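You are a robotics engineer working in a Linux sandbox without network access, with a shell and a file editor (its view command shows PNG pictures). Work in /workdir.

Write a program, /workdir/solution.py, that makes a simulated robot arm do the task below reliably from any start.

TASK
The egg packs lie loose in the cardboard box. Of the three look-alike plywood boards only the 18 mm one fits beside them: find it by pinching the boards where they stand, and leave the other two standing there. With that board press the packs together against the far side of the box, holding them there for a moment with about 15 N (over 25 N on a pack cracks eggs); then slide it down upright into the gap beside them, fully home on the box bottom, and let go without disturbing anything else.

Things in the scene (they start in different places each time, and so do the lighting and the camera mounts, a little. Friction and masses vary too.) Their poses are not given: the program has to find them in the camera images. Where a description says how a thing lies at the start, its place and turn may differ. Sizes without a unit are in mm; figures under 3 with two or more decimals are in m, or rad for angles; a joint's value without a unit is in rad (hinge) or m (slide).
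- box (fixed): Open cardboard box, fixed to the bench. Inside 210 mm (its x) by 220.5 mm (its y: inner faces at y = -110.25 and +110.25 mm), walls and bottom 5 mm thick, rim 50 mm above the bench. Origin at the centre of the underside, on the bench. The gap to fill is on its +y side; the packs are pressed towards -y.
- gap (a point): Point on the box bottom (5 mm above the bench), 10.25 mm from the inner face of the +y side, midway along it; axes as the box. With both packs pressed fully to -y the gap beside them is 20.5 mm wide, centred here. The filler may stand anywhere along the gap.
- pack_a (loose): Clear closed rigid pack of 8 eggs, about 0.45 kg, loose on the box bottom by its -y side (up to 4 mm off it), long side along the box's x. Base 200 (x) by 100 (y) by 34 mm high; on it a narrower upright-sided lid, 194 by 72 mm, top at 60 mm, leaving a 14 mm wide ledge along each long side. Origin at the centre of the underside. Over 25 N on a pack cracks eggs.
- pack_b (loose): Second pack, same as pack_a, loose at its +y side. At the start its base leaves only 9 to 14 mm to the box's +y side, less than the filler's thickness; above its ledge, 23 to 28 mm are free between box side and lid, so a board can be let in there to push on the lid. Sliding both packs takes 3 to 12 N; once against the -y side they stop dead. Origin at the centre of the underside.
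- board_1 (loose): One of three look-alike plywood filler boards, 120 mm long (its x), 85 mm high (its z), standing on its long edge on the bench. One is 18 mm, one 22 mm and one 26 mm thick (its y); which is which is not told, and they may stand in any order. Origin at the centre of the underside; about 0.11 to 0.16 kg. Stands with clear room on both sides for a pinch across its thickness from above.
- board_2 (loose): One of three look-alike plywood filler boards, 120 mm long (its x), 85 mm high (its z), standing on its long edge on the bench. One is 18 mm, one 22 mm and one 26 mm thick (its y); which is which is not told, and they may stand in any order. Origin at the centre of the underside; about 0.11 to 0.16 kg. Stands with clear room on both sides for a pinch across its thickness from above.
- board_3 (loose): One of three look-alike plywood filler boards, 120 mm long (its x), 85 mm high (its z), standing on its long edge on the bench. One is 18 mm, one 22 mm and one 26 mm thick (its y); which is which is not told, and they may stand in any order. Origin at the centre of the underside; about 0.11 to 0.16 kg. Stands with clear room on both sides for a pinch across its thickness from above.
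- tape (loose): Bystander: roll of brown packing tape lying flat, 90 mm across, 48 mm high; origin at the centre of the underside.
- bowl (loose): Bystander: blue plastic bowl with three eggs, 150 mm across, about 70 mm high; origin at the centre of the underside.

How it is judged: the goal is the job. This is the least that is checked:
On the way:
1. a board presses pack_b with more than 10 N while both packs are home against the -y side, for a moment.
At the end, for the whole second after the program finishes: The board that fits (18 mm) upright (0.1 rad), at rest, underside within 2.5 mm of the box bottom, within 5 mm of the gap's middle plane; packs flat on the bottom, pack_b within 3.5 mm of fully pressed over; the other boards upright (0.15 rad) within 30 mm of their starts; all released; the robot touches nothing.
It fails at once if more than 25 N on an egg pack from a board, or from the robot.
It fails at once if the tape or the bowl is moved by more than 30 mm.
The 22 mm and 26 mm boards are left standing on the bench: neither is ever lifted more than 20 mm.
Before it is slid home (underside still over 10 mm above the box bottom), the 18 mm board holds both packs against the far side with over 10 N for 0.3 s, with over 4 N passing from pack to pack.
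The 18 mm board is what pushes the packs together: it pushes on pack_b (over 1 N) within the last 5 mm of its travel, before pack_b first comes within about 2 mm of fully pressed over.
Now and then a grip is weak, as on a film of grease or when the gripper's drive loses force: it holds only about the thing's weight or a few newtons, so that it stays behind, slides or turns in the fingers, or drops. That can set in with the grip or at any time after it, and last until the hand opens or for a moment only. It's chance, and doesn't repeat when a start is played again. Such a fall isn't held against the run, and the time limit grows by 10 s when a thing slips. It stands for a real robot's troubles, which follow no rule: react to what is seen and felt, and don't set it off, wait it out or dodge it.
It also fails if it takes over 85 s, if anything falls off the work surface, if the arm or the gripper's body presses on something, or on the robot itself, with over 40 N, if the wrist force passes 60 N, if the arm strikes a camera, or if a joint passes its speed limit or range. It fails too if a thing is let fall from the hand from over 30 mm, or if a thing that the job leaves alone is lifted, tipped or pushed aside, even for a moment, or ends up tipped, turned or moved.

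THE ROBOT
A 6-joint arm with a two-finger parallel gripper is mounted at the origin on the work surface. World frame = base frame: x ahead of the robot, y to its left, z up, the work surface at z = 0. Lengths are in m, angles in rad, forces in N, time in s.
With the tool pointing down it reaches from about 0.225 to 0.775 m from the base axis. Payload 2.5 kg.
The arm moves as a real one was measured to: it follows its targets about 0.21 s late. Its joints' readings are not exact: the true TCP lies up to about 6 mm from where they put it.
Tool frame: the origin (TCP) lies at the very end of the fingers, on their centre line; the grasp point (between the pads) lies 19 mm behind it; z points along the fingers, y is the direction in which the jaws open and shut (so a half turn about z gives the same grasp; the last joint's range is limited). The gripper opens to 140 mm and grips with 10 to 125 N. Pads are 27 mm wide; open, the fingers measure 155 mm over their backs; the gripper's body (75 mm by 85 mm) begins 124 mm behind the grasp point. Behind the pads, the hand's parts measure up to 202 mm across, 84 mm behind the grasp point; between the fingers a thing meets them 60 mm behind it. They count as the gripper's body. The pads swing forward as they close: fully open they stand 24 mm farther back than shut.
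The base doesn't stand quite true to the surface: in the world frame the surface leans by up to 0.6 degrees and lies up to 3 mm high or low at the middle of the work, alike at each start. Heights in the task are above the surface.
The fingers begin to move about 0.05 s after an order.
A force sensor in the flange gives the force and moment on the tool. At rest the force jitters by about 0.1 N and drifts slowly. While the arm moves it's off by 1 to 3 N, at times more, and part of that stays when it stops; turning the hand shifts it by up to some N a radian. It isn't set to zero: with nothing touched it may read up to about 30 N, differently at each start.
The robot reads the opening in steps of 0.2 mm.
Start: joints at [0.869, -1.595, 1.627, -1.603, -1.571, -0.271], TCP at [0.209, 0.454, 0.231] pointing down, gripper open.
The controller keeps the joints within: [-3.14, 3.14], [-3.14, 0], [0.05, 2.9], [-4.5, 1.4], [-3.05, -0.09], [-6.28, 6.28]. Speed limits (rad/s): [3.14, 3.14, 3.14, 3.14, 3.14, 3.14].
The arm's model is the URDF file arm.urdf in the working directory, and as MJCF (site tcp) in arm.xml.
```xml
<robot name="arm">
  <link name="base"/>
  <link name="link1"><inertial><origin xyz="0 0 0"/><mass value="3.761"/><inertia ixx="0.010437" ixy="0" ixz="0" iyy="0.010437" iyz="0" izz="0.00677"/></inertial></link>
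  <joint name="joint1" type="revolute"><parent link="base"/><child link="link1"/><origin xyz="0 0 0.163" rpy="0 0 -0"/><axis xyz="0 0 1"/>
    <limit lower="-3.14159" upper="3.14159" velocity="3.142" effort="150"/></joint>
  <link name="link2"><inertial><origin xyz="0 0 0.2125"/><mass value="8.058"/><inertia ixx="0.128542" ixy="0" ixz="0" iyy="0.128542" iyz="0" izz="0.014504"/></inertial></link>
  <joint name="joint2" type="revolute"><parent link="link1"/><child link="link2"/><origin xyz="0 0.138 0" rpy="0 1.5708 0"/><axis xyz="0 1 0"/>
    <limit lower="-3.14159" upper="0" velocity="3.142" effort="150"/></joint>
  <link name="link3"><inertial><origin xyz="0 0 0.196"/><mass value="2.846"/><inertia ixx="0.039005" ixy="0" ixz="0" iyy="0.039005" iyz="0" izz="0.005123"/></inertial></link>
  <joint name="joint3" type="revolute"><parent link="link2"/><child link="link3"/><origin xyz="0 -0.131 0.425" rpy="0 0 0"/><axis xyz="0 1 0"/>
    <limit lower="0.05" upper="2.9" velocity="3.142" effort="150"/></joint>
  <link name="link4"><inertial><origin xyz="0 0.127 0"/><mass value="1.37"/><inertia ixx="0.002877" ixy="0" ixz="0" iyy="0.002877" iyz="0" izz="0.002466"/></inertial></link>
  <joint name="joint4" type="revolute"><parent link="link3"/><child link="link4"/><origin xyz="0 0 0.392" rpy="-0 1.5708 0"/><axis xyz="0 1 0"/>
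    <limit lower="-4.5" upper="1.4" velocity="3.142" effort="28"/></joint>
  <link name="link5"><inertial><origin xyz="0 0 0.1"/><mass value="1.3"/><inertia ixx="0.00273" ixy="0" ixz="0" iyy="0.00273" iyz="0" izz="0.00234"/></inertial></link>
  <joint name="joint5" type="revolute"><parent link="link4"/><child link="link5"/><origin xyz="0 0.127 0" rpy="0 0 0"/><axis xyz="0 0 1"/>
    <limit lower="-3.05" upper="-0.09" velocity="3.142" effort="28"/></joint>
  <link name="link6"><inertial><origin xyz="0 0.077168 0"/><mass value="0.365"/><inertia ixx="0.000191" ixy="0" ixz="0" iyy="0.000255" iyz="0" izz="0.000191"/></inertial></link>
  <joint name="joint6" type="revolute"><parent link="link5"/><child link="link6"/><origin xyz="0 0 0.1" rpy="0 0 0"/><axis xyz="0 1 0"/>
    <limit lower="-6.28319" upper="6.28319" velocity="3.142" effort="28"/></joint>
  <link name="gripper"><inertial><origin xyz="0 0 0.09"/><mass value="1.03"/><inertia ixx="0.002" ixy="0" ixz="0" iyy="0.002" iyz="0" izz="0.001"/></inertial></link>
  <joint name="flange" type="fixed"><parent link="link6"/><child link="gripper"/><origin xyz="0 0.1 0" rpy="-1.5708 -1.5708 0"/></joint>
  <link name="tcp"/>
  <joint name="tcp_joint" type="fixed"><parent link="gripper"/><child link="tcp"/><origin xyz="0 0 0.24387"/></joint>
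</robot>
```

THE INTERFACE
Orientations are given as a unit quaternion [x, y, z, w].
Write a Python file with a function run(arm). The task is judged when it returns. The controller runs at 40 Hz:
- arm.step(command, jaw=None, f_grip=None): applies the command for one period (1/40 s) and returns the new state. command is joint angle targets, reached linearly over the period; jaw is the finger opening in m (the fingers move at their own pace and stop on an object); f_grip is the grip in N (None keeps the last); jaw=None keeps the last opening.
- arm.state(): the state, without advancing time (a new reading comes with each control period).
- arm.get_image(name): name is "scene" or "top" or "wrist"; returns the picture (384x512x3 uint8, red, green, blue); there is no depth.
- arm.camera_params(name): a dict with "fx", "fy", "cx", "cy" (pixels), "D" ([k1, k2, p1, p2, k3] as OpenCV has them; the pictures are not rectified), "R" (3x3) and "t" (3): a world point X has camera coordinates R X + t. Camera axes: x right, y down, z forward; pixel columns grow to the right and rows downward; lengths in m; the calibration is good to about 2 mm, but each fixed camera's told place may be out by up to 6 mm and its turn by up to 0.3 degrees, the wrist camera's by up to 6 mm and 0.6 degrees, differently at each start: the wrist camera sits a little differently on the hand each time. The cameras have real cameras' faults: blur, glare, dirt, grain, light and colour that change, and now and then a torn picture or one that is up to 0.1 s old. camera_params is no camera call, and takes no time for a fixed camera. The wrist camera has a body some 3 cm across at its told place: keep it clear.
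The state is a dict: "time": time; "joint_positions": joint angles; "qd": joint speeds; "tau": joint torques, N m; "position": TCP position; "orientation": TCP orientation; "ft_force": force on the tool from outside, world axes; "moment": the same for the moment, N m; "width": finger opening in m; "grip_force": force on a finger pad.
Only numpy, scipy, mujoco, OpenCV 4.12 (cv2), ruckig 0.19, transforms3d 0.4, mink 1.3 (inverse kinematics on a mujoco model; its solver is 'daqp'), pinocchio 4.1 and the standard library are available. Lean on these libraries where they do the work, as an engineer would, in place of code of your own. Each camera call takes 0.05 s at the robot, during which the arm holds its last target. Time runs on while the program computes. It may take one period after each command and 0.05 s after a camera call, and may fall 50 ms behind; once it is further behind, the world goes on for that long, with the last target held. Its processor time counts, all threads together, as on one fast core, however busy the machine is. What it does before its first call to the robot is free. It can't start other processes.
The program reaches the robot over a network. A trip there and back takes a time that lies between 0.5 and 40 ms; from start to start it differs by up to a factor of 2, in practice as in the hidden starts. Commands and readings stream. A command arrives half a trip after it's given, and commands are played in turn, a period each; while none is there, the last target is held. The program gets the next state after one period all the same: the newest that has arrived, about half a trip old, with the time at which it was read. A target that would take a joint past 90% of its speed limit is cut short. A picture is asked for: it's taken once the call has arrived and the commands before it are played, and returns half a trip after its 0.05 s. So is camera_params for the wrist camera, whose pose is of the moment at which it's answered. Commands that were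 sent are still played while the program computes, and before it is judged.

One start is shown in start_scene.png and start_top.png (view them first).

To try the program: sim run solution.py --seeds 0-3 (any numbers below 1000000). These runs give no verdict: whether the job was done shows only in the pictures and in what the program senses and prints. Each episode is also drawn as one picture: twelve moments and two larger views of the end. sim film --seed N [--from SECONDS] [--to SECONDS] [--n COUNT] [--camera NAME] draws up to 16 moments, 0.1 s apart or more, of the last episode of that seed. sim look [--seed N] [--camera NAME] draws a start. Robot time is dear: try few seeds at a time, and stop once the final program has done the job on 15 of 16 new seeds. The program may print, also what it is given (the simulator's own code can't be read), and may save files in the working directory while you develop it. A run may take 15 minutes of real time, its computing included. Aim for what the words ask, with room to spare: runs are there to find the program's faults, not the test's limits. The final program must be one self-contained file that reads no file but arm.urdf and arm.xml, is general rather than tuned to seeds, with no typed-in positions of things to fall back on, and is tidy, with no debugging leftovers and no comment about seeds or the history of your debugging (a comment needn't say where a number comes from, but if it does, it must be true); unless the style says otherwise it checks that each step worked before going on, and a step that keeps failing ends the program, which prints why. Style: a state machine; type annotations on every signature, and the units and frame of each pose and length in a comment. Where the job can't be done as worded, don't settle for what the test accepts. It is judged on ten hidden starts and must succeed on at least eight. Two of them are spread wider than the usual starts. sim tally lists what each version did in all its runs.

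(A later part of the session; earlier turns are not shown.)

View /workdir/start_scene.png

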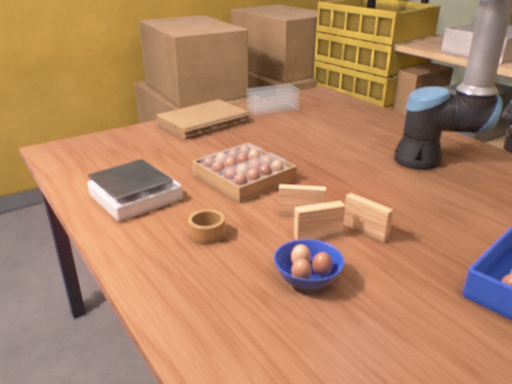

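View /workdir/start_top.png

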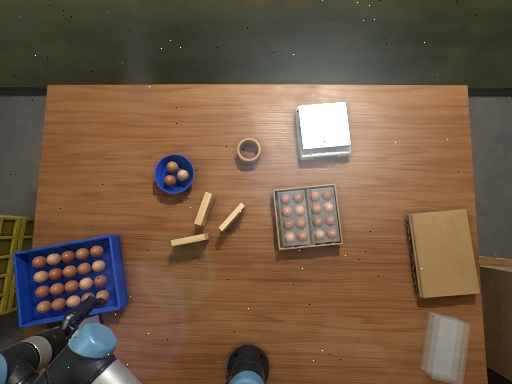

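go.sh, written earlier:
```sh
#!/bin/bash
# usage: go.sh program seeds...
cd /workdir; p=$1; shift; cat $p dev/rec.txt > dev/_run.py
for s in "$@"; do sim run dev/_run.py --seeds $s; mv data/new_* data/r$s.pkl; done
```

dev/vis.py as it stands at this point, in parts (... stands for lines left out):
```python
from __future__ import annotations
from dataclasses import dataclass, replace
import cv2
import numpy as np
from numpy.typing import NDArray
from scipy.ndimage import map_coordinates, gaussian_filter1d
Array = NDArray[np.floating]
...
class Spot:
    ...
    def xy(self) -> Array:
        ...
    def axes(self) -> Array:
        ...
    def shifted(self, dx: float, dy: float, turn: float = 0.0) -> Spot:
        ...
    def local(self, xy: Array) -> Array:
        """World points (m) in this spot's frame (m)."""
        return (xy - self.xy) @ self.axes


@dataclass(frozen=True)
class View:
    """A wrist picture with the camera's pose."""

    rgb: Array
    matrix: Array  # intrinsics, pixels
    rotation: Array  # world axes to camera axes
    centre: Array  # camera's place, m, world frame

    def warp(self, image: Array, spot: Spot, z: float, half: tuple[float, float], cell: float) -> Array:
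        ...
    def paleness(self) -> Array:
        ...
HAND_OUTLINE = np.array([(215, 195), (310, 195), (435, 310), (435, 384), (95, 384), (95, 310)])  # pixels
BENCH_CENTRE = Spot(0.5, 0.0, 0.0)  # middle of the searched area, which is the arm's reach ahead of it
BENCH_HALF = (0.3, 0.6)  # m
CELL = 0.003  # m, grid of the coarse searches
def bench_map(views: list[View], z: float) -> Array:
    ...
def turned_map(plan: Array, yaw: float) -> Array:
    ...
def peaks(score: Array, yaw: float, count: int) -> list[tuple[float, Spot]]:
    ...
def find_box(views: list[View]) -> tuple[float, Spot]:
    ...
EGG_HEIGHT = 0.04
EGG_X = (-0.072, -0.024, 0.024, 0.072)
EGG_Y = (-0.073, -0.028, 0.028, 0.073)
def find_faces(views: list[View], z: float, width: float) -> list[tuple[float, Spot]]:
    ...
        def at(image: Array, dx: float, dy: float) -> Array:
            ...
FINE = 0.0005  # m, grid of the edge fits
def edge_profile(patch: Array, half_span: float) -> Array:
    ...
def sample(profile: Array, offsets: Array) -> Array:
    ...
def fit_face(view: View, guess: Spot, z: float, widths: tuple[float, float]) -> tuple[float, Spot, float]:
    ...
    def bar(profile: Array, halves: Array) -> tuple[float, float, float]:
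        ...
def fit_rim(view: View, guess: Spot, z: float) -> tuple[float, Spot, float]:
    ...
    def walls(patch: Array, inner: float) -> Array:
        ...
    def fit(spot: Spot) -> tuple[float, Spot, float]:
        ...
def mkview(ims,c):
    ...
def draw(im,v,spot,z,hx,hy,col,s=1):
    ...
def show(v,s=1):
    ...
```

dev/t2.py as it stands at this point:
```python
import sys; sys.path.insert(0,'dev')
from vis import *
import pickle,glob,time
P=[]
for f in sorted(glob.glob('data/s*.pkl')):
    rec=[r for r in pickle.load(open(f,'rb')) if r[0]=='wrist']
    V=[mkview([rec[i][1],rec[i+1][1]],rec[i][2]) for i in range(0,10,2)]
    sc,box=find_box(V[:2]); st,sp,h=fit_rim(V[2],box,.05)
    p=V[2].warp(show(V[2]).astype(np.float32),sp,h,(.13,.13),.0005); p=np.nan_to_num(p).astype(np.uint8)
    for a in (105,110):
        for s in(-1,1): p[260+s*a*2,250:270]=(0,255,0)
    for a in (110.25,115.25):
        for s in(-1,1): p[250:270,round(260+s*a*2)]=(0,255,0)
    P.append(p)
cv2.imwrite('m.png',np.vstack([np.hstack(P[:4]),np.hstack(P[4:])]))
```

```bash
cd /workdir; cat > solution.py <<'E'
"""Find the 18 mm board by pinching, press the egg packs over with it, and slide it into the gap.

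Lengths are in m, angles in rad, forces in N and times in s. The world frame is the robot's base frame.
A hand pose is the array [x, y, z, yaw, tilt] of the TCP in the world frame: at tilt 0 the fingers point
down, yaw is the heading of the tool's x axis, and tilt is a turn about the axis along which the jaws open.
"""

from __future__ import annotations

from collections import Counter, deque
from dataclasses import dataclass, replace
from enum import Enum, auto
from typing import Any, Callable

import cv2
import mink
import mujoco
import numpy as np
from numpy.typing import NDArray
from ruckig import InputParameter, Ruckig, Trajectory
from scipy.ndimage import gaussian_filter1d
from scipy.spatial.transform import Rotation

Array = NDArray[Any]

# The things: sizes in m, heights in m above the bench, places in m in the box's frame.
BOARD_LENGTH = 0.120
BOARD_HEIGHT = 0.085
FILLER = 0.018  # thickness of the board that fits
THICKEST = 0.026
BOX_INNER = (0.210, 0.2205)
WALL = 0.005  # thickness of the box's walls and bottom
RIM_HEIGHT = 0.050
LEDGE_HEIGHT = 0.039
LEDGE_WIDTH = 0.014
GAP_WIDTH = 0.0205
GAP_Y = (BOX_INNER[1] - GAP_WIDTH) / 2
SLOT_Y = BOX_INNER[1] / 2 - 0.0125  # middle of the room between the wall and pack_b's lid at the start
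EGG_HEIGHT = 0.040
EGG_X = (-0.072, -0.024, 0.024, 0.072)
EGG_Y = (-0.073, -0.028, 0.028, 0.073)
TAPE_RADIUS = 0.045
TAPE_HEIGHT = 0.048

# The robot.
PERIOD = 1 / 40  # s
REACH = (0.26, 0.76)  # m from the base axis, fingers down
YAW_LIMIT = 4.0  # rad, world frame; keeps the last joint inside its range
CAMERA_XY = (0.082, 0.009)  # m, wrist camera from the TCP, along the hand's heading and to its left
FLEX = 0.00011  # m/N, sideways give at a held board's lower edge that the joint readings don't show
HAND_OUTLINE = np.array([(215, 192), (315, 192), (480, 320), (480, 384), (95, 384), (95, 320)])  # wrist pixels

# The motions: heights in m above the bench, openings in m, forces in N, speeds in m/s.
SURVEY_STATIONS = ((0.34, 0.26), (0.50, 0.06), (0.38, -0.18))  # TCP x, y (world) that bring the reach into view
SURVEY_HEIGHT = 0.32
HOVER_HEIGHT = 0.13
PAD_HEIGHT = 0.054  # fingertips above the underside of a held board
LOW_CARRY = 0.010  # underside, while the board can go round things
RIM_CARRY = 0.058  # underside, over the rim
HIGH_CARRY = 0.120  # underside, over the other boards
PINCH_OPENING = 0.046
RELEASE_OPENING = 0.025
PINCH_FORCE = 10.0
HOLD_FORCE = 60.0
PRESS_FORCE = 15.0
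TOUCH_FORCE = 2.5
FREE_SPEED = 0.55
CARRY_SPEED = 0.2
TOUCH_SPEED = 0.005
MAX_TRIES = 4  # visits to any one state

UP = np.array([0.0, 0.0, 1.0])


class Failure(Exception):
    """The job can't go on."""


class BoardLost(Exception):
    """The fingers have closed on nothing while they should hold the board."""


# ---------------------------------------------------------------- geometry


@dataclass(frozen=True)
class Spot:
    """A level frame: x, y in m and yaw in rad, world frame."""

    x: float
    y: float
    yaw: float

    @property
    def xy(self) -> Array:
        return np.array([self.x, self.y])

    @property
    def axes(self) -> Array:
        """The spot's x and y axes as columns, world frame."""
        c, s = np.cos(self.yaw), np.sin(self.yaw)
        return np.array([[c, -s], [s, c]])

    def shifted(self, dx: float, dy: float, turn: float = 0.0) -> Spot:
        """This spot moved by dx, dy (m, its own frame) and then turned (rad)."""
        x, y = self.xy + self.axes @ (dx, dy)
        return Spot(float(x), float(y), float(self.yaw + turn))

    def local(self, xy: Array) -> Array:
        """World points (m) in this spot's frame (m)."""
        return (xy - self.xy) @ self.axes

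    def corners(self, half_x: float, half_y: float) -> Array:
        """World corners (m) of the rectangle of these half sizes (m) about the spot."""
        return self.xy + np.array([(1, 1), (1, -1), (-1, -1), (-1, 1)]) * (half_x, half_y) @ self.axes.T

    def twins(self, yaw: float) -> list[Spot]:
        """The spot turned by whole half turns, as far as the wrist goes, nearest to `yaw` (rad) first."""
        turned = [self.shifted(0.0, 0.0, k * np.pi) for k in range(-3, 4)]
        return sorted((t for t in turned if abs(t.yaw) < YAW_LIMIT), key=lambda t: abs(t.yaw - yaw))

    def pose(self, z: float, tilt: float = 0.0) -> Array:
        """The hand pose at this spot and world height z (m)."""
        return np.array([self.x, self.y, z, self.yaw, tilt])


def under_camera(spot: Spot) -> Spot:
    """Where the TCP is when the wrist camera is right above `spot`, with the same heading."""
    return spot.shifted(-CAMERA_XY[0], -CAMERA_XY[1])


def in_reach(xy: Array) -> Array:
    """Whether world points (m) can be reached with the fingers down."""
    radius = np.linalg.norm(xy, axis=-1)
    return (radius > REACH[0]) & (radius < REACH[1])


# ---------------------------------------------------------------- vision

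AREA = Spot(0.54, 0.0, 0.0)  # middle of the part of the bench that is searched
AREA_HALF = (0.33, 0.6)  # m
CELL = 0.003  # m, grid of the searches
FINE = 0.0005  # m, grid of the edge fits


@dataclass(frozen=True)
class View:
    """A wrist picture with the camera's pose."""

    rgb: Array
    matrix: Array  # intrinsics, pixels
    rotation: Array  # world axes to camera axes
    centre: Array  # the camera's place, m, world frame

    def warp(self, image: Array, spot: Spot, z: float, half: tuple[float, float], cell: float) -> Array:
        """Resample `image` on the level plane at world height z (m); NaN where it isn't seen.

        Rows run along the spot's x and columns along its y, `cell` (m) apart, out to `half` (m) each way.
        """
        nx, ny = (round(h / cell) for h in half)
        corner = np.append(spot.shifted(-nx * cell, -ny * cell).xy, z) - self.centre
        steps = np.vstack([spot.axes[:, ::-1] * cell, (0.0, 0.0)])
        homography = self.matrix @ self.rotation @ np.column_stack([steps, corner])
        return cv2.warpPerspective(image, homography, (2 * ny + 1, 2 * nx + 1),
                                   flags=cv2.INTER_LINEAR | cv2.WARP_INVERSE_MAP, borderValue=(np.nan,) * 3)

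    def paleness(self) -> Array:
        """High on plywood and packs, low on the red-brown bench and eggs, NaN on blue things and the hand."""
        red, green, blue = cv2.split(np.log(cv2.GaussianBlur(self.rgb, (0, 0), 0.7) + 6))
        pale = green - red + 0.1 * green
        pale[blue > red + 0.25] = np.nan
        return cv2.fillPoly(pale, [HAND_OUTLINE], np.nan)

    def balanced(self, spot: Spot, z: float, half: float) -> list[Array]:
        """Red, green and blue, each divided by its median within `half` (m) of the spot at world height z (m)."""
        patch = np.nan_to_num(self.warp(self.rgb, spot, z, (half, half), 0.004))
        return list(cv2.split(self.rgb / (np.median(patch, axis=(0, 1)) + 4)))


@dataclass(frozen=True)
class Fit:
    """An outline fitted to the edges in a picture."""

    strength: float  # relative contrast per mm
    spot: Spot
    z: float  # m, world height at which the outline has its known size
    width: float  # m


def area_map(views: list[View], z: float) -> Array:
    """Paleness of the searched area at world height z (m); the views cancel what isn't at that height."""
    maps = [view.warp(view.paleness(), AREA, z, AREA_HALF, CELL) for view in views]
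    return np.fmin.reduce([m - np.nanmedian(m) for m in maps])


def turned_map(plan: Array, yaw: float) -> Array:
    """An area map on a square grid about the same middle, its rows running along `yaw` (rad, world frame)."""
    n = round(max(AREA_HALF) / CELL)
    turn = Spot(0.0, 0.0, yaw).axes.T
    middle = (np.array(plan.shape[::-1]) - 1) / 2
    return cv2.warpAffine(plan, np.column_stack([turn, middle - turn @ (n, n)]), (2 * n + 1, 2 * n + 1),
                          flags=cv2.INTER_LINEAR | cv2.WARP_INVERSE_MAP, borderValue=np.nan)


def offset_map(plan: Array, dx: float, dy: float) -> Array:
    """For each cell of a map, the value dx (m) further down the rows and dy (m) further along the columns."""
    return np.roll(plan, (-round(dx / CELL), -round(dy / CELL)), (0, 1))


def peaks(score: Array, yaw: float, count: int) -> list[tuple[float, Spot]]:
    """The best separate maxima of a score over a map whose rows run along `yaw` (rad, world frame)."""
    found = []
    for _ in range(count):
        _, best, _, (col, row) = cv2.minMaxLoc(score)
        dx, dy = (np.array([row, col]) - np.array(score.shape) // 2) * CELL
        found.append((best, replace(AREA, yaw=yaw).shifted(dx, dy)))
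        cv2.circle(score, (col, row), round(0.04 / CELL), -1.0, -1)
    return found


def find_box(views: list[View]) -> Spot | None:
    """Rough place of the box, from its pattern of sixteen eggs on pale packs; its +y side is the left one."""
    plan = area_map(views, EGG_HEIGHT)
    n = round(0.125 / CELL)
    x, y = np.mgrid[-n:n + 1, -n:n + 1] * CELL
    pattern = ((abs(x) < 0.103) & (abs(y) < 0.106)).astype(np.float32)
    for egg_x in EGG_X:
        for egg_y in EGG_Y:
            pattern[np.hypot(x - egg_x, y - egg_y) < 0.018] = 0.2
    pattern = (pattern - pattern.mean()) / (pattern.std() * pattern.size)
    found = []
    for yaw in np.radians(np.arange(-44, 45, 4)):
        turned = np.clip(np.nan_to_num(turned_map(plan, yaw)), -0.1, 0.5)
        variance = cv2.blur(turned ** 2, pattern.shape) - cv2.blur(turned, pattern.shape) ** 2
        found += peaks(cv2.filter2D(turned, -1, pattern) / np.sqrt(variance + 0.03 ** 2), yaw, 1)
    correlation, spot = max(found, key=lambda f: f[0])
    return spot if correlation > 0.45 else None


def find_tape(views: list[View], bench_z: float) -> Spot | None:
    """Place of the tape roll, from the pale ring of its top; bench_z is the bench's world height (m)."""
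    plan = np.nan_to_num(area_map(views, bench_z + TAPE_HEIGHT))
    ridges = []
    for angle in np.linspace(0, 2 * np.pi, 24, endpoint=False):
        inside, ring, outside = (offset_map(plan, r * np.cos(angle), r * np.sin(angle))
                                 for r in TAPE_RADIUS + np.array([-0.014, -0.004, 0.006]))
        ridges.append(np.clip(ring - np.maximum(inside, outside), -0.05, 0.05))
    (contrast, spot), = peaks(np.mean(ridges, axis=0), 0.0, 1)
    print('DBG tape', contrast, spot)
    return spot if contrast > 0.02 else None


def find_bars(views: list[View], z: float) -> list[Spot]:
    """Rough places of pale bars the size of a board's top at world height z (m), the clearest first."""
    plan = area_map(views, z)
    found = []
    for yaw in np.radians(np.arange(-90, 90, 5)):
        turned = turned_map(plan, yaw)
        unseen = cv2.blur(np.isnan(turned).astype(np.float32), (3, 31)) > 0.05
        turned = np.nan_to_num(turned)
        along, across = cv2.blur(turned, (3, 11)), cv2.blur(turned, (5, 3))
        steps = [offset_map(along, dx, 0.002 * side) - offset_map(along, dx, 0.019 * side)
                 for dx in (-0.037, 0.0, 0.037) for side in (-1, 1)]
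        steps += [offset_map(across, 0.051 * end, 0.0) - offset_map(across, 0.069 * end, 0.0) for end in (-1, 1)]
        capped = np.minimum(steps, 0.25)
        found += peaks(np.where(unseen, -1, capped.min(axis=0) + capped.mean(axis=0)), yaw, 5)
    spots: list[Spot] = []
    for _, spot in sorted(found, key=lambda f: -f[0]):
        if all(np.linalg.norm(spot.xy - other.xy) > 0.04 for other in spots):
            spots.append(spot)
    return spots


def find_boards(views: list[View], bench_z: float, box: Spot) -> list[Fit]:
    """The boards standing on the bench, whose world height is bench_z (m), the clearest first."""
    z = bench_z + BOARD_HEIGHT
    guesses = [bar for bar in find_bars(views, z) if np.abs(box.local(bar.xy)).max() > 0.125]
    fits = []
    for guess in guesses[:12]:
        most_edge_on = min(views, key=lambda view: np.abs(guess.local(view.centre[:2])) @ (0.3, 1.0))
        fits.append(fit_top(most_edge_on, guess, z))
    boards: list[Fit] = []
    for fit in sorted(fits, key=lambda f: -f.strength):
        if fit.strength > 0.035 and all(np.linalg.norm(fit.spot.xy - b.spot.xy) > 0.035 for b in boards):
            boards.append(fit)
    return boards


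def edge_profile(patch: Array, half_span: float) -> Array:
    """Slope down the rows of a FINE patch (per mm), averaged over columns within `half_span` (m) of the middle."""
    middle, n = patch.shape[1] // 2, round(half_span / FINE)
    profile = np.nan_to_num(patch[:, middle - n:middle + n + 1]).mean(axis=1)
    return gaussian_filter1d(profile, 1.0, axis=0, order=1) * 0.001 / FINE


def sample(profile: Array, offsets: Array) -> Array:
    """The positive part of a FINE profile at offsets (m) from its middle."""
    return np.maximum(np.interp(offsets / FINE + len(profile) // 2, np.arange(len(profile)), profile), 0)


def edge_pair(slope: Array, reach: float, smallest: float, largest: float) -> tuple[float, float, float]:
    """Strength, offset (m, within `reach`) and size (m) of the best rise and fall in an edge profile."""
    offsets = np.arange(-reach, reach, FINE / 2)[:, None]
    sizes = np.arange(smallest, largest, FINE / 2)
    score = np.sqrt(sample(slope, offsets - sizes / 2) * sample(-slope, offsets + sizes / 2))
    i, j = np.unravel_index(score.argmax(), score.shape)
    return float(score[i, j]), float(offsets[i, 0]), float(sizes[j])


def plywood_image(view: View, spot: Spot, z: float) -> Array:
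    """High on plywood and alike on lit and shaded bench, near the spot at world height z (m)."""
    red, green, _ = view.balanced(spot, z, 0.08)
    return green - 0.8 * red


def fit_top(view: View, guess: Spot, z: float) -> Fit:
    """Fit the top of a standing board, expected near `guess` at world height z (m)."""
    image = plywood_image(view, guess, z)
    half = (0.085, 0.036)  # m
    spot = guess
    for turns in (np.arange(-8, 8.1, 1.0), np.arange(-1.2, 1.21, 0.15)):
        tries = [spot.shifted(0.0, 0.0, turn) for turn in np.radians(turns)]
        sides = [edge_pair(edge_profile(view.warp(image, t, z, half, FINE).T, 0.05), 0.018, 0.015, 0.03)
                 for t in tries]
        best = int(np.argmax([side[0] for side in sides]))
        side_strength, dy, width = sides[best]
        spot = tries[best].shifted(0.0, dy)
        end_strength, dx, length = edge_pair(edge_profile(view.warp(image, spot, z, half, FINE), 0.35 * width),
                                             0.018, 0.96 * BOARD_LENGTH, 1.04 * BOARD_LENGTH)
        spot = spot.shifted(dx, 0.0)
    height = view.centre[2] + (z - view.centre[2]) * BOARD_LENGTH / length
    return Fit(min(side_strength, end_strength), spot, float(height), width)


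def fit_in_gap(view: View, gap: Spot, z: float) -> Fit:
    """Fit the two ends of a board's top anywhere along the gap, expected at world height z (m)."""
    patch = view.warp(plywood_image(view, gap, z), gap, z, (0.125, 0.005), FINE)
    strength, dx, length = edge_pair(edge_profile(patch, 0.004), 0.047, 0.94 * BOARD_LENGTH, 1.2 * BOARD_LENGTH)
    height = view.centre[2] + (z - view.centre[2]) * BOARD_LENGTH / length
    return Fit(strength, gap.shifted(dx, 0.0), float(height), FILLER)


def fit_rim(view: View, guess: Spot, z: float) -> Fit:
    """Fit both edges of the box's rim, expected near `guess` at world height z (m)."""
    offsets = np.arange(-0.02, 0.02, FINE / 2)[:, None]
    scales = np.arange(0.95, 1.05, 0.002)
    red, green, blue = view.balanced(guess, z, 0.14)
    image = cv2.merge([red - 0.25 * blue, green - 0.4 * red])  # the rim against the inside, and against the bench

    def walls(patch: Array, inner: float) -> Array:
        slope = edge_profile(patch, 0.09)
        return sum(np.sqrt(sample(side * slope[:, 0], offsets + side * scales * inner / 2))
                   + 0.7 * np.sqrt(sample(-side * slope[:, 1], offsets + side * scales * (inner / 2 + WALL)))
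                   for side in (-1, 1))

    def fit(spot: Spot) -> tuple[float, Spot, float]:
        patch = view.warp(image, spot, z, (0.142, 0.142), FINE)
        in_x, in_y = walls(patch, BOX_INNER[0]), walls(patch.transpose(1, 0, 2), BOX_INNER[1])
        score = (in_x.max(axis=0) + in_y.max(axis=0)) / 4
        k = score.argmax()
        return float(score[k]), spot.shifted(offsets[in_x[:, k].argmax(), 0], offsets[in_y[:, k].argmax(), 0]), scales[k]

    spot = guess
    for turns in (np.arange(-4, 4.1, 0.8), np.arange(-0.6, 0.61, 0.15)):
        strength, spot, scale = max((fit(spot.shifted(0.0, 0.0, t)) for t in np.radians(turns)), key=lambda f: f[0])
    x, y, height = view.centre + (np.append(spot.xy, z) - view.centre) / scale
    return Fit(strength, Spot(float(x), float(y), spot.yaw), float(height), BOX_INNER[1])


# ---------------------------------------------------------------- route


class Clearance:
    """Distances to the things that stand on the searched area."""

    def __init__(self, blocked: Array, outlines: list[Array]) -> None:
        """`blocked` marks cells of an area map; `outlines` are convex polygons, m, world frame."""
        self.middle = np.array(blocked.shape) // 2
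        free = (~blocked).astype(np.uint8)
        for outline in outlines:
            cv2.fillConvexPoly(free, self.cells(outline)[:, ::-1].copy(), 0)
        free[[0, -1]] = free[:, [0, -1]] = 0
        self.distance = cv2.distanceTransform(free, cv2.DIST_L2, 5) * CELL

    def cells(self, xy: Array) -> Array:
        """Rows and columns of world points (m)."""
        return np.clip(np.rint((xy - AREA.xy) / CELL).astype(np.int32) + self.middle, 0, 2 * self.middle)

    def at(self, xy: Array) -> Array:
        """Distance (m) from world points (m) to the nearest thing."""
        cells = self.cells(xy)
        return self.distance[cells[..., 0], cells[..., 1]]

    def of_sweep(self, start: Array, end: Array) -> Array:
        """Least room (m) round the held board on straight moves between rows of [x, y, yaw], world frame."""
        along = np.array([-0.051, -0.034, -0.017, 0.0, 0.017, 0.034, 0.051])  # m, discs that cover board and pads
        radii = np.array([0.013, 0.013, 0.013, 0.022, 0.013, 0.013, 0.013])
        path = np.linspace(start, end, 24)[..., None, :]
        heading = np.stack([np.cos(path[..., 2]), np.sin(path[..., 2])], axis=-1)
        return (self.at(path[..., :2] + along[:, None] * heading) - radii).min(axis=(0, -1))


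def plan_low_route(start: Spot, box: Spot, things: Clearance, with_box: Clearance) -> list[Spot] | None:
    """Spots that take the board low round everything to beside the box's +y side, or None if there is no room.

    Carried low, a board that slips comes down on the bench while it is still between the fingers.
    """
    count, margin = 3000, 0.012  # routes tried; m
    rng = np.random.default_rng(0)
    entry = box.shifted(0.0, SLOT_Y)
    yaws = rng.choice([twin.yaw for twin in entry.twins(start.yaw)[:2]], count)
    offsets = np.column_stack([rng.normal(0.0, 0.1, count), 0.01 + rng.exponential(0.06, count)])
    first = np.tile([start.x, start.y, start.yaw], (count, 1))
    beside = np.column_stack([entry.xy + offsets @ box.axes.T, yaws])
    via = first + (beside - first) * np.clip(rng.uniform(-0.3, 1.3, (count, 3)), 0, 1)
    via[:, :2] += rng.normal(0.0, 0.1, (count, 2)) * rng.random((count, 1))
    over = np.column_stack([np.tile(entry.xy, (count, 1)), yaws])
    room = np.minimum.reduce([with_box.of_sweep(first, via), with_box.of_sweep(via, beside),
                              things.of_sweep(beside, over)])
    low_length = sum(np.linalg.norm(leg * (1.0, 1.0, 0.08), axis=1) for leg in (via - first, beside - via))
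    cost = low_length + 4 * np.linalg.norm(offsets, axis=1) - 10 * np.minimum(room, 2 * margin)
    cost[(room < margin) | ~in_reach(via[:, :2]) | ~in_reach(beside[:, :2])] = np.inf
    best = cost.argmin()
    return [Spot(*via[best]), Spot(*beside[best])] if np.isfinite(cost[best]) else None


# ---------------------------------------------------------------- robot


class Robot:
    """Straight moves, touch, grip and pictures."""

    def __init__(self, arm: Any) -> None:
        self.kinematics = mink.Configuration(mujoco.MjModel.from_xml_path("arm.xml"))
        self.task = mink.FrameTask("tcp", "site", position_cost=1.0, orientation_cost=0.3)
        self.arm = arm
        self.state = arm.state()
        self.kinematics.update(np.array(self.state["joint_positions"]))
        yaw = Rotation.from_quat(self.state["orientation"]).as_euler("ZYX")[0]
        self.pose = np.array([*self.state["position"], yaw, 0.0])  # the commanded hand pose
        self.jaw = PINCH_OPENING  # m
        self.grip = PINCH_FORCE  # N
        self.held_width: float | None = None  # m, the opening on a firmly held board
        self.readings: deque[Array] = deque(maxlen=10)  # force (N), moment (N m), TCP place (m); world frame
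        self.zero = np.zeros(6)  # force and moment with nothing touched

    @property
    def spot(self) -> Spot:
        """The commanded TCP as a level frame."""
        return Spot(self.pose[0], self.pose[1], self.pose[3])

    def step(self, pose: Array) -> None:
        """Command a hand pose for one period."""
        rotation = Rotation.from_euler("ZYX", [pose[3], pose[4], np.pi]).as_matrix()
        self.task.set_target(mink.SE3.from_rotation_and_translation(mink.SO3.from_matrix(rotation), pose[:3]))
        for _ in range(2):
            change = mink.solve_ik(self.kinematics, [self.task], 1.0, "daqp", damping=1e-9)
            self.kinematics.integrate_inplace(change, 1.0)
        self.pose = pose.copy()
        self.state = self.arm.step(self.kinematics.q, jaw=self.jaw, f_grip=self.grip)
        self.readings.append(np.concatenate([self.state[key] for key in ("ft_force", "moment", "position")]))
        if self.held_width is not None and self.state["width"] < self.held_width - 0.005:
            self.held_width = None
            raise BoardLost

    def wait(self, duration: float) -> None:
        for _ in range(round(duration / PERIOD)):
            self.step(self.pose)

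    def settle(self) -> None:
        """Wait until the arm has caught up with its target."""
        for _ in range(round(1.0 / PERIOD)):
            if np.abs(self.state["joint_positions"] - self.kinematics.q).max() < 5e-4:
                return
            self.step(self.pose)

    def move(self, goal: Array, speed: float, stop: Callable[[], bool] | None = None) -> bool:
        """Go straight to a hand pose at up to `speed` (m/s); False if `stop` held on the way."""
        start, change = self.pose.copy(), goal - self.pose
        swing = np.arctan2(goal[1], goal[0]) - np.arctan2(start[1], start[0])
        turn_rate = min(2.1, 6 * speed + 0.1)  # rad/s
        turn = max(abs(change[3] - swing), abs(change[3]), 1.5 * abs(change[4]))
        rate = 1 / max(np.linalg.norm(change[:3]) / speed, turn / turn_rate, 1e-3)  # share of the move per s
        limits = InputParameter(1)
        limits.current_position, limits.target_position = [0.0], [1.0]
        limits.max_velocity, limits.max_acceleration, limits.max_jerk = [rate], [rate / 0.25], [rate / 0.025]
        profile = Trajectory(1)
        Ruckig(1).calculate(limits, profile)
        for t in np.arange(PERIOD, profile.duration + PERIOD, PERIOD):
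            self.step(start + change * profile.at_time(min(t, profile.duration))[0][0])
            if stop is not None and stop():
                return False
        return True

    def shift(self, offset: Array, speed: float) -> None:
        """Move the hand by `offset` (m, world frame) at up to `speed` (m/s)."""
        self.move(self.pose + np.append(offset, (0.0, 0.0)), speed)

    def rise_to(self, z: float, speed: float = CARRY_SPEED) -> None:
        """Move straight up or down to world height z (m)."""
        self.shift((z - self.pose[2]) * UP, speed)

    def tare(self) -> None:
        self.settle()
        self.wait(0.2)
        self.zero = np.mean(list(self.readings)[-8:], axis=0)[:6]

    def sensed(self, count: int = 2) -> tuple[Array, Array, Array]:
        """Force (N), moment (N m) and TCP place (m), world frame, averaged over the last `count` periods."""
        mean = np.mean(list(self.readings)[-count:], axis=0)
        return mean[:3] - self.zero[:3], mean[3:6] - self.zero[3:], mean[6:]

    def feel(self, direction: Array, distance: float, speed: float = TOUCH_SPEED,
             force: float = TOUCH_FORCE) -> Array | None:
        """Go up to `distance` (m) along a world direction until something resists with `force` (N).

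        Returns the TCP's place (m, world frame) at the touch and ends just short of it, or None if the way was free.
        """
        start = self.pose.copy()
        along = np.append(direction, (0.0, 0.0))
        if self.move(start + along * max(distance, 0.0), speed, lambda: -self.sensed()[0] @ direction > force):
            return None
        felt, _, place = self.sensed()
        touch = place + FLEX * felt * (1.0, 1.0, 0.0)
        self.step(start + along * ((touch - start[:3]) @ direction - 0.0007))
        self.wait(0.2)
        return touch

    def pinch(self) -> float:
        """Close gently until the fingers stop, and return their opening (m)."""
        self.grip = PINCH_FORCE
        while self.jaw > 0 and self.state["width"] - self.jaw < 0.01:
            self.jaw = max(self.jaw - 0.05 * PERIOD, 0.0)
            self.step(self.pose)
        self.wait(0.15)
        return float(self.state["width"])

    def tighten(self) -> None:
        """Bring a pinch up to the holding force, slowly because the pads swing forward as they close."""
        self.jaw = 0.0
        for force in np.linspace(PINCH_FORCE, HOLD_FORCE, 14):
            self.grip = float(force)
            self.step(self.pose)
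        self.wait(0.1)
        self.held_width = float(self.state["width"])

    def grip_is_weak(self) -> bool:
        """Whether the pads have lost their force or been forced apart."""
        return self.state["grip_force"] < 0.5 * HOLD_FORCE or self.state["width"] > self.held_width + 0.003

    def open(self, opening: float) -> None:
        """Let go, to an opening in m."""
        self.held_width = None
        self.jaw = opening
        self.wait(0.15 + abs(opening - self.state["width"]) / 0.25)

    def look(self) -> View:
        """A wrist picture at rest; the median of three removes tears and grain."""
        self.settle()
        self.wait(0.05)
        rgb = np.median([self.arm.get_image("wrist") for _ in range(3)], axis=0).astype(np.float32)
        camera = self.arm.camera_params("wrist")
        matrix = np.array([[camera["fx"], 0, camera["cx"]], [0, camera["fy"], camera["cy"]], [0, 0, 1]])
        rotation = np.array(camera["R"])
        return View(cv2.undistort(rgb, matrix, np.array(camera["D"])), matrix, rotation, -rotation.T @ camera["t"])


# ---------------------------------------------------------------- the job


class State(Enum):
    SURVEY = auto()
    MEASURE_BOX = auto()
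    LIST_BOARDS = auto()
    PINCH = auto()
    CARRY = auto()
    SET_DOWN = auto()
    ENTER = auto()
    REGRIP = auto()
    PRESS = auto()
    CENTRE = auto()
    SEAT = auto()
    RELEASE = auto()
    VERIFY = auto()
    RECOVER = auto()
    DONE = auto()


class Job:
    """The state machine: each state is the method of its name, and returns the next state."""

    def __init__(self, robot: Robot) -> None:
        self.robot = robot
        self.views: list[View] = []  # of the whole area
        self.mount_error = np.zeros(2)  # m, the camera's told place less its true one, along CAMERA_XY's axes
        self.bench_z = 0.0  # m, world height of the bench
        self.box = AREA  # the box's frame, once it is found
        self.untried: list[Spot] = []  # boards still to be pinched, in turn
        self.rejected: list[Spot] = []  # boards that were felt to be too thick
        self.ledge_z = 0.0  # m, world height of the TCP with the held board on pack_b's ledge
        self.lid_y = 0.0  # m, box frame, the TCP with the held board just touching the pressed pack's lid
        self.pressed = False

    def run(self) -> None:
        state, visits = State.SURVEY, Counter[State]()
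        while state is not State.DONE:
            visits[state] += 1
            if visits[state] > MAX_TRIES + (3 if state is State.PINCH else 0):
                raise Failure(f"{state.name} keeps failing")
            try:
                state = getattr(self, state.name.lower())()
            except BoardLost:
                self.say("the board has left the fingers")
                state = State.RECOVER

    def say(self, text: str) -> None:
        print(f"{self.robot.state['time']:5.1f} s  {text}")

    def tcp_z(self, underside: float) -> float:
        """World height (m) of the TCP that puts a held board's underside this high (m) above the bench."""
        return self.bench_z + underside + PAD_HEIGHT

    def box_y(self, place: Array) -> float:
        """The box-frame y (m) of a world place (m)."""
        return float(self.box.local(place[:2])[1])

    @property
    def to_wall(self) -> Array:
        """The box's +y axis, world frame."""
        return np.append(self.box.axes[:, 1], 0.0)

    def corrected(self, view: View) -> View:
        """The view with the camera at its true place on the hand."""
        right = view.rotation[0]
        heading = Spot(0.0, 0.0, np.arctan2(right[0], -right[1]))
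        return replace(view, centre=view.centre - np.append(heading.axes @ self.mount_error, 0.0))

    def look_from(self, spot: Spot, height: float) -> View:
        """Take the TCP to a spot, `height` (m) above the bench, and look."""
        self.robot.move(spot.pose(self.bench_z + height), FREE_SPEED)
        return self.robot.look()

    def look_down_at(self, spot: Spot) -> tuple[Spot, View]:
        """Look from right above a board-like spot; also returns the spot, turned as the hand is."""
        for twin in spot.twins(self.robot.pose[3]):
            if in_reach(under_camera(twin).xy):
                return twin, self.corrected(self.look_from(under_camera(twin), HOVER_HEIGHT))
        raise Failure("a board is out of reach")

    def survey(self) -> State:
        """Look over the bench and find the box."""
        self.views = [self.look_from(Spot(x, y, 0.0), SURVEY_HEIGHT) for x, y in SURVEY_STATIONS]
        box = find_box(self.views)
        if box is None:
            self.say("no box in sight")
            return State.SURVEY
        self.box = box
        return State.MEASURE_BOX

    def measure_box(self) -> State:
        """Fit the rim from two sides; the camera's mounting error changes sign with the half turn."""
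        fits = []
        for turn in (np.pi / 2, -np.pi / 2):
            station = under_camera(self.box.shifted(0.0, 0.0, turn).shifted(-0.035, 0.0))
            fits.append(fit_rim(self.look_from(station, HOVER_HEIGHT), self.box, RIM_HEIGHT))
        a, b = fits
        mount_error = station.axes.T @ (b.spot.xy - a.spot.xy) / 2
        print('DBG rim', a, b, mount_error)
        if (min(a.strength, b.strength) < 0.25 or np.linalg.norm(mount_error) > 0.014
                or abs(a.spot.yaw - b.spot.yaw) > 0.015 or abs(a.z - b.z) > 0.006):
            self.say("the two views of the rim disagree")
            return State.SURVEY
        self.mount_error = mount_error
        self.box = Spot(*(a.spot.xy + b.spot.xy) / 2, (a.spot.yaw + b.spot.yaw) / 2)
        self.bench_z = (a.z + b.z) / 2 - RIM_HEIGHT
        self.views = [self.corrected(view) for view in self.views]
        self.say(f"box at ({self.box.x:.3f}, {self.box.y:.3f}) m, turned {self.box.yaw:.3f} rad")
        return State.LIST_BOARDS

    def list_boards(self) -> State:
        """Queue the boards for pinching, the thinnest-looking first."""
        found = find_boards(self.views, self.bench_z, self.box)
        for f in found: print('DBG board', f)
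        boards = [board for board in found if in_reach(board.spot.xy)][:3]
        self.untried = [board.spot for board in sorted(boards, key=lambda board: board.width)
                        if all(np.linalg.norm(board.spot.xy - other.xy) > 0.03 for other in self.rejected)]
        if not self.untried:
            self.say("no standing board left to try")
            return State.SURVEY
        return State.PINCH

    def pinch(self) -> State:
        """Pinch the next board where it stands; keep hold of it if it is the one that fits."""
        robot = self.robot
        if not self.untried:
            return State.SURVEY
        guess, view = self.look_down_at(self.untried.pop(0))
        top = fit_top(view, guess, self.bench_z + BOARD_HEIGHT)
        print('DBG top', top, top.z - self.bench_z)
        if top.strength < 0.04:
            self.say("no standing board here")
            return State.PINCH
        robot.move(top.spot.pose(self.bench_z + BOARD_HEIGHT + 0.025), FREE_SPEED)
        robot.wait(0.2)
        robot.rise_to(self.tcp_z(0.0), 0.12)
        robot.settle()
        thickness = robot.pinch()
        self.say(f"pinched a board: {1000 * thickness:.1f} mm")
        if abs(thickness - FILLER) < 0.002:
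            robot.tighten()
            return State.CARRY
        robot.open(PINCH_OPENING)
        robot.rise_to(self.bench_z + HOVER_HEIGHT)
        robot.wait(0.1)
        if FILLER < thickness < THICKEST + 0.002:
            self.rejected.append(top.spot)
        else:
            self.untried.append(top.spot)
        return State.PINCH

    def clearances(self) -> tuple[Clearance, Clearance] | None:
        """Room round the bystanders and the other boards, without and with the box; None if some weren't seen."""
        others = self.untried + self.rejected
        tape = find_tape(self.views, self.bench_z)
        if tape is None or len(others) < 2:
            return None
        blue_or_unseen = np.isnan(area_map(self.views, self.bench_z + 0.06))
        blocked = cv2.morphologyEx(blue_or_unseen.astype(np.uint8), cv2.MORPH_OPEN, np.ones((3, 3))) > 0
        outlines = [other.corners(BOARD_LENGTH / 2, THICKEST / 2) for other in others]
        outlines.append(np.array([tape.shifted(0.0, 0.0, a).shifted(TAPE_RADIUS, 0.0).xy
                                  for a in np.linspace(0, 2 * np.pi, 24)]))
        box = self.box.corners(BOX_INNER[0] / 2 + WALL, BOX_INNER[1] / 2 + WALL)
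        return Clearance(blocked, outlines), Clearance(blocked, [*outlines, box])

    def carry(self) -> State:
        """Bring the board to above the slot between the box's wall and pack_b's lid."""
        robot = self.robot
        if robot.grip_is_weak():
            return State.SET_DOWN
        clearances = self.clearances()
        route = plan_low_route(robot.spot, self.box, *clearances) if clearances else None
        print('DBG route', route)
        if route is None:
            robot.rise_to(self.tcp_z(HIGH_CARRY), 0.3)
            robot.wait(0.1)
            slot = self.box.shifted(0.0, SLOT_Y).twins(robot.pose[3])[0]
            robot.move(slot.pose(robot.pose[2]), 0.4)
            robot.wait(0.2)
            robot.rise_to(self.tcp_z(LEDGE_HEIGHT + BOARD_HEIGHT - PAD_HEIGHT))
            return State.ENTER
        robot.rise_to(self.tcp_z(LOW_CARRY))
        for spot in route:
            robot.wait(0.15)
            robot.move(spot.pose(robot.pose[2]), CARRY_SPEED)
        robot.wait(0.15)
        if robot.grip_is_weak():
            return State.SET_DOWN
        robot.tare()
        robot.rise_to(self.tcp_z(RIM_CARRY))
        robot.wait(0.15)
        beside = robot.pose.copy()
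        above_rim = self.box.shifted(0.0, SLOT_Y + 0.003).twins(robot.pose[3])[0]
        if not robot.move(above_rim.pose(beside[2]), 0.05, lambda: np.linalg.norm(robot.sensed()[1]) > 0.7):
            self.say("the board hangs too low to pass the rim")
            robot.move(beside, CARRY_SPEED)
            return State.SET_DOWN
        robot.shift(-0.003 * self.to_wall, 0.02)
        return State.ENTER

    def set_down(self) -> State:
        """Stand a badly held board on the bench below, to take it afresh."""
        robot = self.robot
        self.say("setting the board down for a new grip")
        robot.tare()
        robot.feel(-UP, robot.pose[2] - self.tcp_z(0.0), 0.012, 4.0)
        robot.settle()
        robot.open(PINCH_OPENING)
        robot.rise_to(self.bench_z + HOVER_HEIGHT + 0.02)
        self.untried.insert(0, robot.spot)
        return State.PINCH

    def enter(self) -> State:
        """Lower the board until it touches pack_b's ledge; an early touch shows that it has slipped."""
        robot = self.robot
        robot.tare()
        expected = self.tcp_z(LEDGE_HEIGHT)
        touch = robot.feel(-UP, robot.pose[2] - expected + 0.008)
        if touch is None:
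            self.say("no ledge felt: the board slides in the fingers")
            return State.REGRIP
        self.say(f"ledge felt {1000 * (touch[2] - expected):+.1f} mm from where it was expected")
        if touch[2] > expected + 0.006 or robot.grip_is_weak():
            return State.REGRIP
        self.ledge_z = float(touch[2])
        return State.PRESS

    def regrip(self) -> State:
        """Let the board stand on the ledge between barely open fingers, and take it again at the right height."""
        robot = self.robot
        self.say("gripping the board again on the ledge")
        robot.open(RELEASE_OPENING)
        robot.rise_to(self.tcp_z(LEDGE_HEIGHT), 0.04)
        robot.settle()
        if abs(robot.pinch() - FILLER) > 0.002:
            raise BoardLost
        robot.rise_to(robot.pose[2] + 0.002, 0.02)
        robot.tighten()
        robot.rise_to(robot.pose[2] + 0.003, 0.02)
        return State.ENTER

    def press(self) -> State:
        """Push on pack_b's lid until both packs stop, and hold them there with PRESS_FORCE."""
        robot = self.robot
        robot.rise_to(self.ledge_z + 0.004, 0.03)
        robot.tare()
        home_y = GAP_Y - GAP_WIDTH / 2 - LEDGE_WIDTH + FILLER / 2
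        held = 0.0  # s at the pressing force
        aim = PRESS_FORCE + 2.0  # N; aiming high keeps stiff packs moving until the force is first reached
        for _ in range(round(14.0 / PERIOD)):
            force, moment, place = robot.sensed(3)
            push = float(force @ self.to_wall)
            if robot.grip_is_weak() or self.box_y(place) < home_y - 0.007:
                self.say("the board gives way in the fingers")
                robot.shift((max(self.box_y(place), home_y) + 0.002 - self.box_y(robot.pose)) * self.to_wall, 0.05)
                robot.rise_to(self.ledge_z + 0.001, 0.02)
                return State.REGRIP
            if push > PRESS_FORCE - 1.0:
                aim = PRESS_FORCE
            held = held + PERIOD if abs(push - PRESS_FORCE) < 2.0 and aim == PRESS_FORCE else 0.0
            if held > 1.0:
                force, _, place = robot.sensed(10)
                self.lid_y = self.box_y(place + FLEX * force)
                self.pressed = True
                self.say(f"packs held with {force @ self.to_wall:.1f} N")
                print('DBG lid', self.lid_y - home_y, force, moment, robot.pose[3] - self.box.yaw)
                return State.CENTRE
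            speed = np.clip(0.0004 * (aim - push), -TOUCH_SPEED, TOUCH_SPEED)
            turn_rate = 0.015 * moment[2] if push > 10.0 else 0.0  # rad/s; lays the board flat on the lid
            robot.step(robot.pose + PERIOD * np.append(-speed * self.to_wall, (turn_rate, 0.0)))
        self.say("the pressing force was not reached")
        robot.shift(0.005 * self.to_wall, 0.02)
        return State.PRESS

    def centre(self) -> State:
        """Back off to touch the box's wall, check from the stroke that the gap is open, and centre over it."""
        robot = self.robot
        robot.shift((self.lid_y + LEDGE_WIDTH - 0.001 - self.box_y(robot.pose)) * self.to_wall, 0.02)
        robot.tare()
        touch = robot.feel(self.to_wall, 0.008, 0.004)
        if touch is None:
            self.say("no wall felt")
            robot.shift((self.lid_y + 0.003 - self.box_y(robot.pose)) * self.to_wall, 0.02)
            return State.ENTER
        play = self.box_y(touch) - self.lid_y - LEDGE_WIDTH
        self.say(f"the gap leaves {1000 * play:.1f} mm of play")
        if play < 0.0008:
            return State.PRESS
        play = min(play, GAP_WIDTH - FILLER)
        robot.shift((self.box_y(touch) - play / 2 - self.box_y(robot.pose)) * self.to_wall, 0.01)
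        return State.SEAT

    def seat(self) -> State:
        """Slide the board down the gap until it meets the box's bottom."""
        robot = self.robot
        robot.tare()
        home_z = self.ledge_z - LEDGE_HEIGHT + WALL
        if robot.feel(-UP, robot.pose[2] - self.ledge_z + 0.004, force=3.0) is not None:
            self.say("the board caught at the mouth of the gap")
            return State.PRESS
        touch = robot.feel(-UP, robot.pose[2] - home_z - 0.003, 0.011, 6.0)
        if touch is None:
            touch = robot.feel(-UP, 0.007, force=5.0)
        if touch is not None:
            self.say(f"bottom felt {1000 * (touch[2] - home_z):+.1f} mm from where it was expected")
        return State.RELEASE

    def release(self) -> State:
        self.robot.open(RELEASE_OPENING)
        self.robot.rise_to(self.bench_z + HOVER_HEIGHT, 0.12)
        self.robot.open(PINCH_OPENING)
        return State.VERIFY

    def verify(self) -> State:
        """See that the board stands in the gap, its top as high as when it is home."""
        gap, view = self.look_down_at(self.box.shifted(0.0, GAP_Y))
        home_z = self.bench_z + WALL + BOARD_HEIGHT
        top = fit_in_gap(view, gap, home_z)
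        print('DBG gap', top)
        if top.strength > 0.04 and abs(top.z - home_z) < 0.008:
            self.say(f"the board stands in the gap, its top {1000 * (top.z - home_z):+.1f} mm from home by eye")
            return State.DONE
        self.say("the board isn't seen home in the gap")
        return State.SURVEY

    def recover(self) -> State:
        """Get the empty hand clear, and look for the board: in the gap, or where it was lost."""
        robot = self.robot
        lost_at = robot.state["position"][:2]
        robot.rise_to(max(robot.pose[2], self.bench_z + HOVER_HEIGHT + 0.02))
        robot.open(PINCH_OPENING)
        if self.pressed and self.box_y(lost_at) < BOX_INNER[1] / 2:
            return State.VERIFY
        self.untried.insert(0, Spot(*lost_at, robot.pose[3]))
        return State.PINCH


def run(arm: Any) -> None:
    cv2.setNumThreads(1)
    try:
        Job(Robot(arm)).run()
    except Failure as failure:
        print(f"Stopped: {failure}")
E
cat > dev/t3.py <<'E'
import sys; sys.path[:0]=['dev','.']
import pickle,glob,time,numpy as np,cv2
import solution as S, vis
cv2.setNumThreads(1)
def mk(ims,c):
    v=vis.mkview(ims,c); return S.View(v.rgb,v.matrix,v.rotation,v.centre)
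for f in sorted(glob.glob('data/s*.pkl')):
    rec=[r for r in pickle.load(open(f,'rb')) if r[0]=='wrist']
    V=[mk([rec[i][1],rec[i+1][1]],rec[i][2]) for i in range(0,10,2)]
    t=time.time(); box=S.find_box(V[:2]); t1=time.time(); B=S.find_boards(V[:2],0,box); t2=time.time()
    print(f,box,[round(b.strength,3) for b in B],round(t1-t,2),round(t2-t1,2)); S.find_tape(V[3:4],0)
E
python dev/t3.py; dev/go.sh solution.py 1 19
```

```text
data/s11.pkl Spot(x=0.3946541266605143, y=-0.29421009007711174, yaw=-0.20943951023931956) [0.217, 0.135, 0.093] 0.32 0.51
DBG tape 0.04999999701976776 Spot(x=0.762, y=0.033, yaw=0.0)
data/s13.pkl Spot(x=0.5835181840006733, y=-0.2939169400719931, yaw=-0.13962634015954636) [0.178, 0.144, 0.124] 0.31 0.45
DBG tape 0.04999999701976776 Spot(x=0.774, y=0.048, yaw=0.0)
data/s14.pkl Spot(x=0.5010423617166354, y=-0.15391979216261478, yaw=0.13962634015954636) [0.154, 0.136, 0.064] 0.3 0.42
DBG tape 0.0495496429502964 Spot(x=0.759, y=-0.012, yaw=0.0)
data/s18.pkl Spot(x=0.591595558013587, y=-0.30111110639308303, yaw=-0.13962634015954636) [0.224, 0.178, 0.145] 0.31 0.44
DBG tape 0.04999999701976776 Spot(x=0.753, y=0.015, yaw=0.0)
data/s19.pkl Spot(x=0.4498691203809845, y=-0.10658998329628598, yaw=-0.20943951023931956) [0.267, 0.245, 0.2] 0.33 0.47
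DBG tape 0.04999999701976776 Spot(x=0.777, y=0.063, yaw=0.0)
data/s26.pkl Spot(x=0.5363575966533047, y=-0.29196529399546783, yaw=0.06981317007977318) [0.11, 0.082, 0.068] 0.31 0.45
DBG tape 0.04999999701976776 Spot(x=0.738, y=0.09, yaw=0.0)
data/s32.pkl Spot(x=0.5915459864198207, y=-0.16600003398797142, yaw=-0.06981317007977318) [0.251, 0.159, 0.141, 0.049, 0.04, 0.04] 0.33 0.45
DBG tape 0.04999999701976776 Spot(x=0.783, y=0.006, yaw=0.0)
data/s37.pkl Spot(x=0.4530231668668167, y=-0.1323896918121739, yaw=0.06981317007977318) [0.226, 0.164, 0.157] 0.33 0.47
DBG tape 0.04999999701976776 Spot(x=0.6960000000000001, y=0.063, yaw=0.0)
seed 1: ran (53.05 s, 1.25 s of it while the program computed)
  peaks (forces smoothed over 0.04 s; joint_speed as a share of its limit): {'wrist_N': 16.52, 'joint_speed': 0.66}
  printed:
    DBG rim Fit(strength=0.7136883219040387, spot=Spot(x=0.6109836482438412, y=-0.27179445816477443, yaw=0.17278759594743862), z=0.05300618525882306, width=0.2205) Fit(strength=0.7028700826272767, spot=Spot(x=0.6172916942632003, y=-0.2646401961801894, yaw=0.17016960206944712), z=0.054192051978947164, width=0.2205) [-0.00310336  0.00362117]
     10.9 s  box at (0.614, -0.268) m, turned 0.171 rad
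    DBG board Fit(strength=0.3335916822016161, spot=Spot(x=0.6193317605311905, y=0.17164269265884632, yaw=0.24783675378319475), z=0.08840944614993013, width=0.02600000000000001)
    DBG board Fit(strength=0.1830252975747286, spot=Spot(x=0.5275913437384498, y=0.2174874274939094, yaw=1.271472360077869), z=0.0884094468658353, width=0.022000000000000006)
    DBG board Fit(strength=0.16229179551156464, spot=Spot(x=0.4971605916032217, y=0.007403020249827971, yaw=0.12217304763960306), z=0.08166981527335615, width=0.024000000000000007)
    DBG top Fit(strength=0.261447171178848, spot=Spot(x=0.5275919300845769, y=0.21748930139161743, yaw=-1.8779742751458985), z=0.08848714557472181, width=0.021500000000000005) 0.0848880269558367
     16.9 s  pinched a board: 21.7 mm
    DBG top Fit(strength=0.2391560504241408, spot=Spot(x=0.4971510657726787, y=0.0033724698727876515, yaw=-3.0168016120721988), z=0.08508400084997919, width=0.0175) 0.08148488223109408
     22.8 s  pinched a board: 17.6 mm
    DBG tape 0.04999999701976776 Spot(x=0.768, y=0.066, yaw=0.0)
    DBG route [Spot(x=np.float64(0.49988967700023285), y=np.float64(-0.010628133963369575), yaw=np.float64(-2.9701140545813502)), Spot(x=np.float64(0.5742867484453017), y=np.float64(-0.11182761979919445), yaw=np.float64(-2.9701140545813502))]
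     33.5 s  ledge felt +1.5 mm from where it was expected
     39.0 s  packs held with 15.6 N
    DBG lid 0.000894703193729085 [-2.86600088 15.34907924  5.61089248] [ 5.534593    1.20959077 -0.05894531] -3.1445766537040707
     42.2 s  the gap leaves 2.2 mm of play
     48.8 s  bottom felt -0.1 mm from where it was expected
    DBG gap Fit(strength=0.22448714839828635, spot=Spot(x=0.5970737264277969, y=-0.16968397349473152, yaw=-2.9701140545813502), z=0.09370891584706659, width=0.018)
     51.3 s  the board stands in the gap, its top +0.1 mm from home by eye
seed 1 drawn, picture: /workdir/pics/film_13_1.png
1 run
seed 19: ran (59.86 s, 1.31 s of it while the program computed)
  peaks (forces smoothed over 0.04 s; joint_speed as a share of its limit): {'wrist_N': 16.53, 'joint_speed': 0.67}
  printed:
    DBG rim Fit(strength=0.6816468361956646, spot=Spot(x=0.45369288793427454, y=-0.10671519963402558, yaw=-0.19285888234537343), z=0.05120967270632465, width=0.2205) Fit(strength=0.588835467619292, spot=Spot(x=0.4563898375032152, y=-0.10587736676740914, yaw=-0.19285888234537343), z=0.05181088704232517, width=0.2205) [-0.00069013  0.00123191]
     10.6 s  box at (0.455, -0.106) m, turned -0.193 rad
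    DBG board Fit(strength=0.2831986449541739, spot=Spot(x=0.5399003028195516, y=0.07965335848289357, yaw=-0.21729349187329403), z=0.08631973598265669, width=0.02600000000000001)
    DBG board Fit(strength=0.2663170687731233, spot=Spot(x=0.4946058222725562, y=0.24035272918833875, yaw=0.6981317007977318), z=0.09010066513124904, width=0.022000000000000006)
    DBG board Fit(strength=0.19666108290612094, spot=Spot(x=0.5322869266856518, y=0.1464136810491499, yaw=0.18936822384138474), z=0.08440552359251957, width=0.029750000000000013)
    DBG top Fit(strength=0.23772369102375437, spot=Spot(x=0.4930671075256871, y=0.2410197051457523, yaw=-2.438224965036078), z=0.08639830613220129, width=0.022000000000000006) 0.08488802625787638
     16.3 s  pinched a board: 21.7 mm
    DBG top Fit(strength=0.34803588976631256, spot=Spot(x=0.5377076618738584, y=0.0778332676864867, yaw=-3.353650157707104), z=0.08413906456124648, width=0.02550000000000001) 0.08262878468692157
     21.9 s  pinched a board: 25.6 mm
    DBG top Fit(strength=0.2963783513022649, spot=Spot(x=0.5278148264220002, y=0.1511566472889692, yaw=-2.9548424236264), z=0.08639830619967154, width=0.0175) 0.08488802632534663
     27.4 s  pinched a board: 17.6 mm
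    DBG tape 0.04999999701976776 Spot(x=0.783, y=0.063, yaw=0.0)
    DBG route [Spot(x=np.float64(0.3698133900613598), y=np.float64(0.14081877379206223), yaw=np.float64(-3.3344515359351665)), Spot(x=np.float64(0.3800439317299892), y=np.float64(0.07613323965090504), yaw=np.float64(-3.3344515359351665))]
     40.4 s  ledge felt -0.9 mm from where it was expected
     45.8 s  packs held with 15.8 N
    DBG lid 0.0009133176777957885 [ 0.52181495 15.98772672  4.99378574] [ 5.83658079 -0.22361384  0.06156775] -3.138881075263788
     49.0 s  the gap leaves 2.2 mm of play
     55.7 s  bottom felt -0.0 mm from where it was expected
    DBG gap Fit(strength=0.2239197489750199, spot=Spot(x=0.4744532831863083, y=-0.008198169845969343, yaw=-3.3344515359351665), z=0.09051796598902306, width=0.018)
     58.2 s  the board stands in the gap, its top -1.0 mm from home by eye
seed 19 drawn, picture: /workdir/pics/film_14_19.png
1 run
```

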